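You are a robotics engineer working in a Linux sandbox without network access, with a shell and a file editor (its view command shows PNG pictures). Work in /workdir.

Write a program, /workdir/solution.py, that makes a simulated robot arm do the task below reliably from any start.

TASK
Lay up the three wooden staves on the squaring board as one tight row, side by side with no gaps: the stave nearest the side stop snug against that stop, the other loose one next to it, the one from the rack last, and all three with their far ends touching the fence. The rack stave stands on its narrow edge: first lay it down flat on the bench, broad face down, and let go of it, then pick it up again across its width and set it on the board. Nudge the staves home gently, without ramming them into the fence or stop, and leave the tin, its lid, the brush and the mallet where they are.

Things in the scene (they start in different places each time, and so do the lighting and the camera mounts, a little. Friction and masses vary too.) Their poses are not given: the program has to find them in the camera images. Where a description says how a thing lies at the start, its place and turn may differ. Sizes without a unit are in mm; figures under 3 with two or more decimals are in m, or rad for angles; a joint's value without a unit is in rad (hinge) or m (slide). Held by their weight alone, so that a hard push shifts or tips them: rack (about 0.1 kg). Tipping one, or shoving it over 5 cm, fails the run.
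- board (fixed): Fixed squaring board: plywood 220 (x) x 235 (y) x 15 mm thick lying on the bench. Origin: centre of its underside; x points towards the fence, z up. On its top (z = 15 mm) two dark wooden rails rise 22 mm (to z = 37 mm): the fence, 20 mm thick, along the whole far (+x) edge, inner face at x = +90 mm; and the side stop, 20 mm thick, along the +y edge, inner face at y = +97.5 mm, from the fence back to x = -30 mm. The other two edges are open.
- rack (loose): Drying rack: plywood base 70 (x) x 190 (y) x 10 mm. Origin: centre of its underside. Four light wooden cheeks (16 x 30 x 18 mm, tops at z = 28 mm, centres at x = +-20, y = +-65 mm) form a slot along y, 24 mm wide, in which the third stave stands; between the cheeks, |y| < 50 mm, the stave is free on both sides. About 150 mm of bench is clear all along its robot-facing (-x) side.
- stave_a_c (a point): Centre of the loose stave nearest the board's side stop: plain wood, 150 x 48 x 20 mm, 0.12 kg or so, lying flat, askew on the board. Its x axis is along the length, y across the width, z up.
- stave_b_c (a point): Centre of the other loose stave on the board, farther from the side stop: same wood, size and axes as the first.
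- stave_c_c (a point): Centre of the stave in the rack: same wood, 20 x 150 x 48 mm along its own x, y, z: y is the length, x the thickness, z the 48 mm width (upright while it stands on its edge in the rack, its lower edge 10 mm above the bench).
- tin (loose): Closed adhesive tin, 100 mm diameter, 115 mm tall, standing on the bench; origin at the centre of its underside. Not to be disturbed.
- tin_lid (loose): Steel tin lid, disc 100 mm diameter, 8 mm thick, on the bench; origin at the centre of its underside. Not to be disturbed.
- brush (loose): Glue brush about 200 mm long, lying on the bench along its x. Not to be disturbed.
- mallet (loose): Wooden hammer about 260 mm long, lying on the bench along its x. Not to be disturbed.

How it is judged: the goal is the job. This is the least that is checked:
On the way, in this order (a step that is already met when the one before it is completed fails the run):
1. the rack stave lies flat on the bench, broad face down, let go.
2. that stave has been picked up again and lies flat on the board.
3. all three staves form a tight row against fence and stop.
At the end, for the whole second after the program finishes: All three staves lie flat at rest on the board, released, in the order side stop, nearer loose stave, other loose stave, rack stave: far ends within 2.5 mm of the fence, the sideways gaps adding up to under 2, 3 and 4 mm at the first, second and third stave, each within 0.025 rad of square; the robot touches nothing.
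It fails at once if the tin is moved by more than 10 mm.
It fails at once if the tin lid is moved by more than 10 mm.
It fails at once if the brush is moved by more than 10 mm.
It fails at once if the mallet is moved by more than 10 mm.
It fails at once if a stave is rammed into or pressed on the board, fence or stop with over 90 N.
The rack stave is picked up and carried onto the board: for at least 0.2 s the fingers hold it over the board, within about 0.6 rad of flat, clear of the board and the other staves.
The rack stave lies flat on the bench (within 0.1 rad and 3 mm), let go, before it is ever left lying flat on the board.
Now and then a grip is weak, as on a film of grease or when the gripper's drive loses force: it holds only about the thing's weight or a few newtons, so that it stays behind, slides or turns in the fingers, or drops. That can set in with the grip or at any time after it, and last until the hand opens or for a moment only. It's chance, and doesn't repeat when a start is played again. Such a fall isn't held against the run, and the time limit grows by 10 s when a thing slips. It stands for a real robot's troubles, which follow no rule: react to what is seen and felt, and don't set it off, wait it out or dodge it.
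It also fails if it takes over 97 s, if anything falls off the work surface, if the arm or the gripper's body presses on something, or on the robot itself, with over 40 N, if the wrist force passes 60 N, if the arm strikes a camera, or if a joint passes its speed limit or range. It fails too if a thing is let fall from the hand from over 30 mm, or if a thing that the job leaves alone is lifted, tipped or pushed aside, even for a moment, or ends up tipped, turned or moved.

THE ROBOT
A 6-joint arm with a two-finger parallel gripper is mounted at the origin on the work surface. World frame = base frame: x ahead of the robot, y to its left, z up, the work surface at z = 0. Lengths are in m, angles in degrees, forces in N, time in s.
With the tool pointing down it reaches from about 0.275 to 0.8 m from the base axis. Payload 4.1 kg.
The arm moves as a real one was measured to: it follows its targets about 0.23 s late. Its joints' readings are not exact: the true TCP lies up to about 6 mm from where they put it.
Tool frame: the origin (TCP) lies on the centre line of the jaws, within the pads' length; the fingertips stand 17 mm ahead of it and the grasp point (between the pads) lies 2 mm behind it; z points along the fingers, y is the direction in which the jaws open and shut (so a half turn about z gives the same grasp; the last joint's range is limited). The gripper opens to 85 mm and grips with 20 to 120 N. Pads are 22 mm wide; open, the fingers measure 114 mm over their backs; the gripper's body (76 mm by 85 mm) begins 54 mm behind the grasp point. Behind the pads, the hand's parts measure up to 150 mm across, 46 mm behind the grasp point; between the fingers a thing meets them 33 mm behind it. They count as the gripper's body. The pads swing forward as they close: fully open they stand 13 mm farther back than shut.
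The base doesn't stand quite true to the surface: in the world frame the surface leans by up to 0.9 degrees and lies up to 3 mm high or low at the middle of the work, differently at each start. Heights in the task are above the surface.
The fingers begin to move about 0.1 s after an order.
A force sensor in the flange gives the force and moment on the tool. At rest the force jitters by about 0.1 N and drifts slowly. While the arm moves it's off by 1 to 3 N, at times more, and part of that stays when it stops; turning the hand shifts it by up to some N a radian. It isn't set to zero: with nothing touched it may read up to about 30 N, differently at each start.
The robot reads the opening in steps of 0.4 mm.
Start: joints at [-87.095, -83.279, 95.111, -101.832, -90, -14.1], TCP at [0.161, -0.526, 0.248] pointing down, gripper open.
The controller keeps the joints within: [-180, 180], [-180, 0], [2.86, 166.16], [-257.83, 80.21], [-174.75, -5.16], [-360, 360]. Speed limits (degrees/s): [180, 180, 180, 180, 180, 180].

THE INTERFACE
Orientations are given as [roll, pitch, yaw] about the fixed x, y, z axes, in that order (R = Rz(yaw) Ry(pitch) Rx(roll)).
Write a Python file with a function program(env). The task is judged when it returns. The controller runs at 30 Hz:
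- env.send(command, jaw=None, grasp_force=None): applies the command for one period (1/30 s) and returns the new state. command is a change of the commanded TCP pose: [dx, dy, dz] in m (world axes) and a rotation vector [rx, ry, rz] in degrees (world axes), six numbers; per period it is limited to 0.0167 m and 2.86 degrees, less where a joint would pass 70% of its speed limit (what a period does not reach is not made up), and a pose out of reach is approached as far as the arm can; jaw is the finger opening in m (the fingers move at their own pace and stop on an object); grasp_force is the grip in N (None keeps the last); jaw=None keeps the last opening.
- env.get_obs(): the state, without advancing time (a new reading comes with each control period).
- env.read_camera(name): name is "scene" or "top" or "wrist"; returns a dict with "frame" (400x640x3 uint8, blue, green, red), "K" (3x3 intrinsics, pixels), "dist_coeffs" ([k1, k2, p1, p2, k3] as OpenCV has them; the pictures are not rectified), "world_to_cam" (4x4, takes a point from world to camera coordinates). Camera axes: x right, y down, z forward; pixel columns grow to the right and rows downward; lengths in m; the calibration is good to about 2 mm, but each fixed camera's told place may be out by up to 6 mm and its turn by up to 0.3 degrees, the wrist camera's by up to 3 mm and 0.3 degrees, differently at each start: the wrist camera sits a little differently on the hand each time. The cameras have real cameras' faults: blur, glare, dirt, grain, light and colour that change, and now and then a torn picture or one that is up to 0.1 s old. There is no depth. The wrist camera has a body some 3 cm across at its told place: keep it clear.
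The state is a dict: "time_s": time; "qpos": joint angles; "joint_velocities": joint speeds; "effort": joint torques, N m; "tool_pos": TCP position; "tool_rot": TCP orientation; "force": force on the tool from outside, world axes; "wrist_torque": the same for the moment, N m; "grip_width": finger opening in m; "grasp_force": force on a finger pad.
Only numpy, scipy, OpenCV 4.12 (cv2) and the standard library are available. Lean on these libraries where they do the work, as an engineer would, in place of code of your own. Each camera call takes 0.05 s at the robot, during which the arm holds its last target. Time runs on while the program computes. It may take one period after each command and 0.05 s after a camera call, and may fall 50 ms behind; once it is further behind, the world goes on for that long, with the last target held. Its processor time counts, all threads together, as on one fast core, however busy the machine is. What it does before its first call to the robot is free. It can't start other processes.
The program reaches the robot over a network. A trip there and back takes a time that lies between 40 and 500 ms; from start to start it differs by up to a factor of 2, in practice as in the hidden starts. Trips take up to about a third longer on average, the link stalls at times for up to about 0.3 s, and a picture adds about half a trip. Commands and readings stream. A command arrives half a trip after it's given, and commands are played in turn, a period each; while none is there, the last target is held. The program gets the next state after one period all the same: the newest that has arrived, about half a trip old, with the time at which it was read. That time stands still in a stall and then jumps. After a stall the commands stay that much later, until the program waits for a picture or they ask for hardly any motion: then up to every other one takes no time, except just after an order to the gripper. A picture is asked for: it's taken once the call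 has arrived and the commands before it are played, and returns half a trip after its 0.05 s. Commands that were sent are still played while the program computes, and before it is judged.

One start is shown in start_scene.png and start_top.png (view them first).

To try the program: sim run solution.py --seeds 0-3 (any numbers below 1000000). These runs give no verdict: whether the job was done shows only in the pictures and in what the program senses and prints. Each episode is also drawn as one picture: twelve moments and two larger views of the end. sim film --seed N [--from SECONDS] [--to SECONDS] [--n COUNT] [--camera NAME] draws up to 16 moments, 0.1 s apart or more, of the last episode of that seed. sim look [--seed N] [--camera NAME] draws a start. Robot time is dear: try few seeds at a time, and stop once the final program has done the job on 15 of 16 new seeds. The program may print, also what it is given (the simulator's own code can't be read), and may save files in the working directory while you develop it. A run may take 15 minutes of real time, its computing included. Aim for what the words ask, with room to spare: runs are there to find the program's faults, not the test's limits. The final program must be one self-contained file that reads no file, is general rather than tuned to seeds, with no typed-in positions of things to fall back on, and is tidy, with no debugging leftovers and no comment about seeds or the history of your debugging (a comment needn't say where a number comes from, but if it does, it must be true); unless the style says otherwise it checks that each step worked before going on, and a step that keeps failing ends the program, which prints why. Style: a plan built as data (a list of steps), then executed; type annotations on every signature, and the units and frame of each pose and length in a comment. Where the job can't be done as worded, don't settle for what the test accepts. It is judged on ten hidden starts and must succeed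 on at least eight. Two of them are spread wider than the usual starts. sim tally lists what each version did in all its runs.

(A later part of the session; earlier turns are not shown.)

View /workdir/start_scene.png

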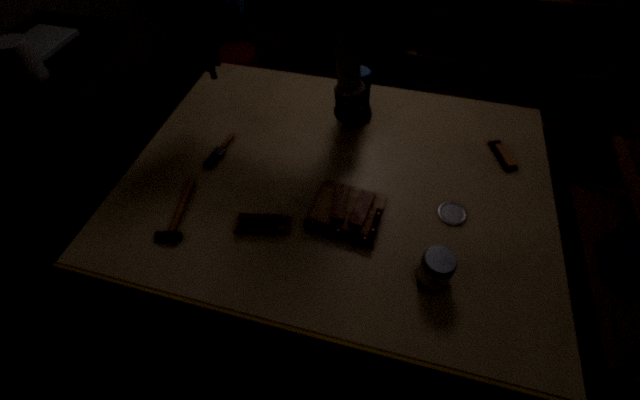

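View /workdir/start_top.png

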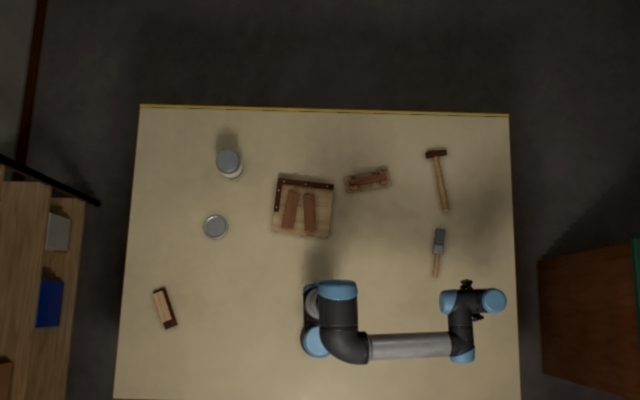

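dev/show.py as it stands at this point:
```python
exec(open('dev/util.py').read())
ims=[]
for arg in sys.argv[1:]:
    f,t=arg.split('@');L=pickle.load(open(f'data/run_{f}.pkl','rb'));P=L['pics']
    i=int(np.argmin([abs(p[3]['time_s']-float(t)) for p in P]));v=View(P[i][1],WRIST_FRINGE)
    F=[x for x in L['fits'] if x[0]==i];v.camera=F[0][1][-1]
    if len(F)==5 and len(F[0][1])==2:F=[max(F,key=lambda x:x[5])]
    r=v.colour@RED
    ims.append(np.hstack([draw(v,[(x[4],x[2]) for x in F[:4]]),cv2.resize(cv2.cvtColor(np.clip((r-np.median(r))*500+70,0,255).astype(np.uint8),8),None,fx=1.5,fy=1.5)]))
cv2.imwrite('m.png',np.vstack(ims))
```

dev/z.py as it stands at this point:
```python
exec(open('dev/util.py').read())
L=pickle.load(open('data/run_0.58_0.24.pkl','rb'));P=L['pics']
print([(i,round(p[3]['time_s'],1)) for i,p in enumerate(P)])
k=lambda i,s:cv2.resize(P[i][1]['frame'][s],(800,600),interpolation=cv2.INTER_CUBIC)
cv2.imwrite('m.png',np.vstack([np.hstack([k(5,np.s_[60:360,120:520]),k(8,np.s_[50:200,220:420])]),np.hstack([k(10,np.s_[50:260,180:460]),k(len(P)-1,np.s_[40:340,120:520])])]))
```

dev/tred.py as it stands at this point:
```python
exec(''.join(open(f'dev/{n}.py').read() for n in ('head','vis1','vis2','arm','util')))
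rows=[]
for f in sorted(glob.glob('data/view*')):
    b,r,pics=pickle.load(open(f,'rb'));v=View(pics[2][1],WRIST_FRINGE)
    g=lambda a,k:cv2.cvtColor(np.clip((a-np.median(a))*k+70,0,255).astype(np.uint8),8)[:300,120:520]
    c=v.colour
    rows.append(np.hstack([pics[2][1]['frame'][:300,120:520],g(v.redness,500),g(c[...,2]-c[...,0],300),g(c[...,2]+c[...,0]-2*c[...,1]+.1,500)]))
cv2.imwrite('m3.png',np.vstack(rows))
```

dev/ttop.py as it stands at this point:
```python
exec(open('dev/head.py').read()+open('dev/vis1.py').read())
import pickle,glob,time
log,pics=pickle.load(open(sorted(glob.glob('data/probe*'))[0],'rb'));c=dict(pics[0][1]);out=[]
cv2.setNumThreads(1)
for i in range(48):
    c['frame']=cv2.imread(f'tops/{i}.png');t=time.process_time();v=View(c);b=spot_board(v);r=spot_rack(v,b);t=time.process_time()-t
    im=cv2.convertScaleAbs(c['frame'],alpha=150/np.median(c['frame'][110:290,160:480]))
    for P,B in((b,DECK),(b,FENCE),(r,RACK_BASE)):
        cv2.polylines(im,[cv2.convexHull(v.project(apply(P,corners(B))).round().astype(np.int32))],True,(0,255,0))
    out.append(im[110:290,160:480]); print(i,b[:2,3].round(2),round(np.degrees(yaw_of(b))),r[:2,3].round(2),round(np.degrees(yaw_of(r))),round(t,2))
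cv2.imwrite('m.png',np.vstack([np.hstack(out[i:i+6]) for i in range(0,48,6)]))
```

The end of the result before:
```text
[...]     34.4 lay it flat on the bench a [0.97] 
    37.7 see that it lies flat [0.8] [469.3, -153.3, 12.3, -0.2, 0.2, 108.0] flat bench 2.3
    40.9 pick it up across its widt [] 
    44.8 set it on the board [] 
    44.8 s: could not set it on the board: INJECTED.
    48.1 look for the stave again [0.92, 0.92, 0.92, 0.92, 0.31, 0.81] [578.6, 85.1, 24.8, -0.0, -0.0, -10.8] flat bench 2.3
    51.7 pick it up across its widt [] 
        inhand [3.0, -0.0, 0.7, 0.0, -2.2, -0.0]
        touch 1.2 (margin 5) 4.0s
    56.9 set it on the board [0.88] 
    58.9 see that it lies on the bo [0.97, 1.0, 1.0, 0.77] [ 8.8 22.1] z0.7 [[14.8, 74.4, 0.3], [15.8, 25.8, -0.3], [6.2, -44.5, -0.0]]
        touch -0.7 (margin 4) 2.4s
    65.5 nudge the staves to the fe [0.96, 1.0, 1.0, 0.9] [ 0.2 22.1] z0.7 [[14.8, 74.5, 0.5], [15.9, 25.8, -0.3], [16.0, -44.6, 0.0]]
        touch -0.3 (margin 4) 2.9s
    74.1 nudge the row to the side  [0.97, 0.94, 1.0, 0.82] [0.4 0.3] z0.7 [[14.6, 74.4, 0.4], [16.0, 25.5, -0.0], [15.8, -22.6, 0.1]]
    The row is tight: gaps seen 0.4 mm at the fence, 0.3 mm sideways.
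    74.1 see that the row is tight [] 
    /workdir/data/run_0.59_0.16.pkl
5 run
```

```bash
cd /workdir; for s in $(seq 48 119); do p=$(sim look --seed $s --camera top | sed 's/picture: //'); mv $p tops/$s.png; done; cat > dev/zone.py <<'E'
exec(open('dev/util.py').read())
c=dict(pickle.load(open(sorted(glob.glob('data/view*'))[0],'rb'))[2][0][1]);out=[]
for i in range(120):
    c['frame']=cv2.imread(f'tops/{i}.png');v=View(c);b=spot_board(v);r=spot_rack(v,b)
    im=cv2.convertScaleAbs(c['frame'],alpha=150/np.median(c['frame'][110:290,160:480]))
    p=sample(im,v.project(apply(r@pose((-.04,0,.01)),grid(.24,.2,.0025))))[::-1,::-1].copy()
    px=lambda x,y:(int(80-y/.0025),int(96-(x+.04)/.0025))
    cv2.rectangle(p,px(-.035,.095),px(-.185,-.095),(0,255,0));cv2.putText(p,str(i),(2,12),0,.4,(255,0,0));out.append(p)
cv2.imwrite('m.png',np.vstack([np.hstack(out[i:i+12]) for i in range(0,120,12)]))
E
python3 dev/zone.py
```

View /workdir/m.png

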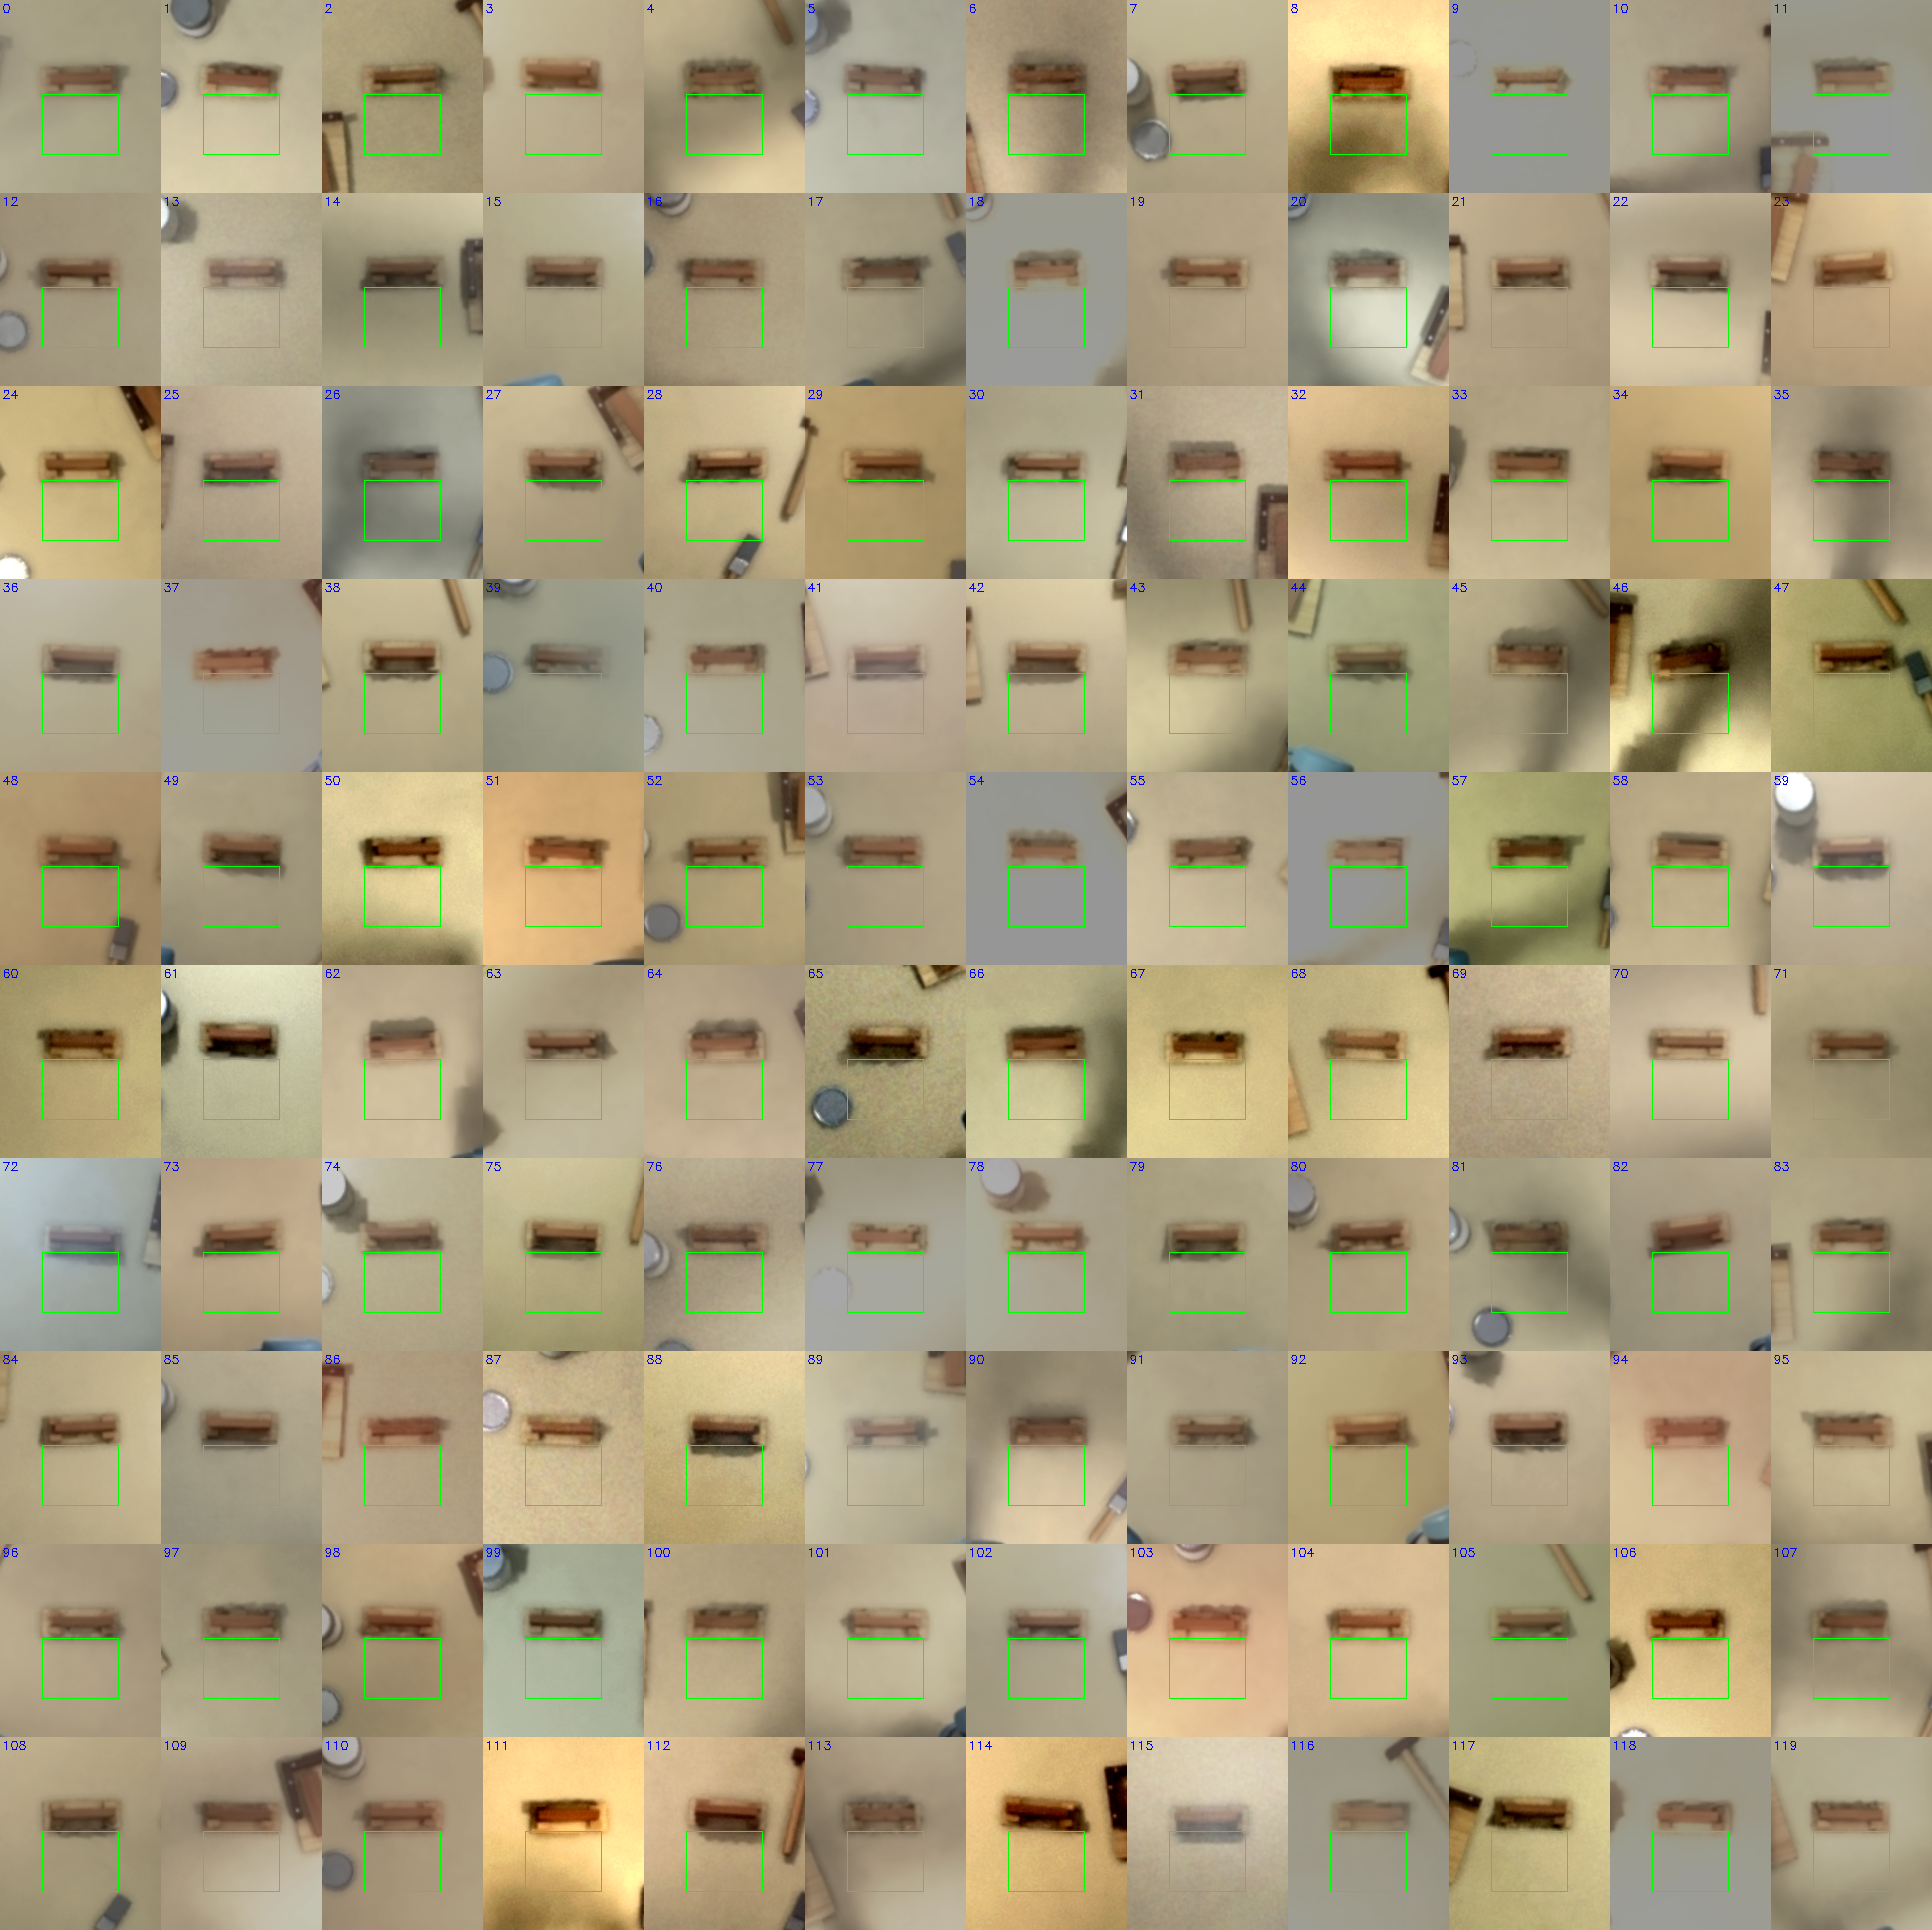

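```bash
cd /workdir; python3 dev/show.py 0.52_-0.31@23.9 0.55_-0.26@63.2 0.52_-0.31@47.9
```

View /workdir/m.png

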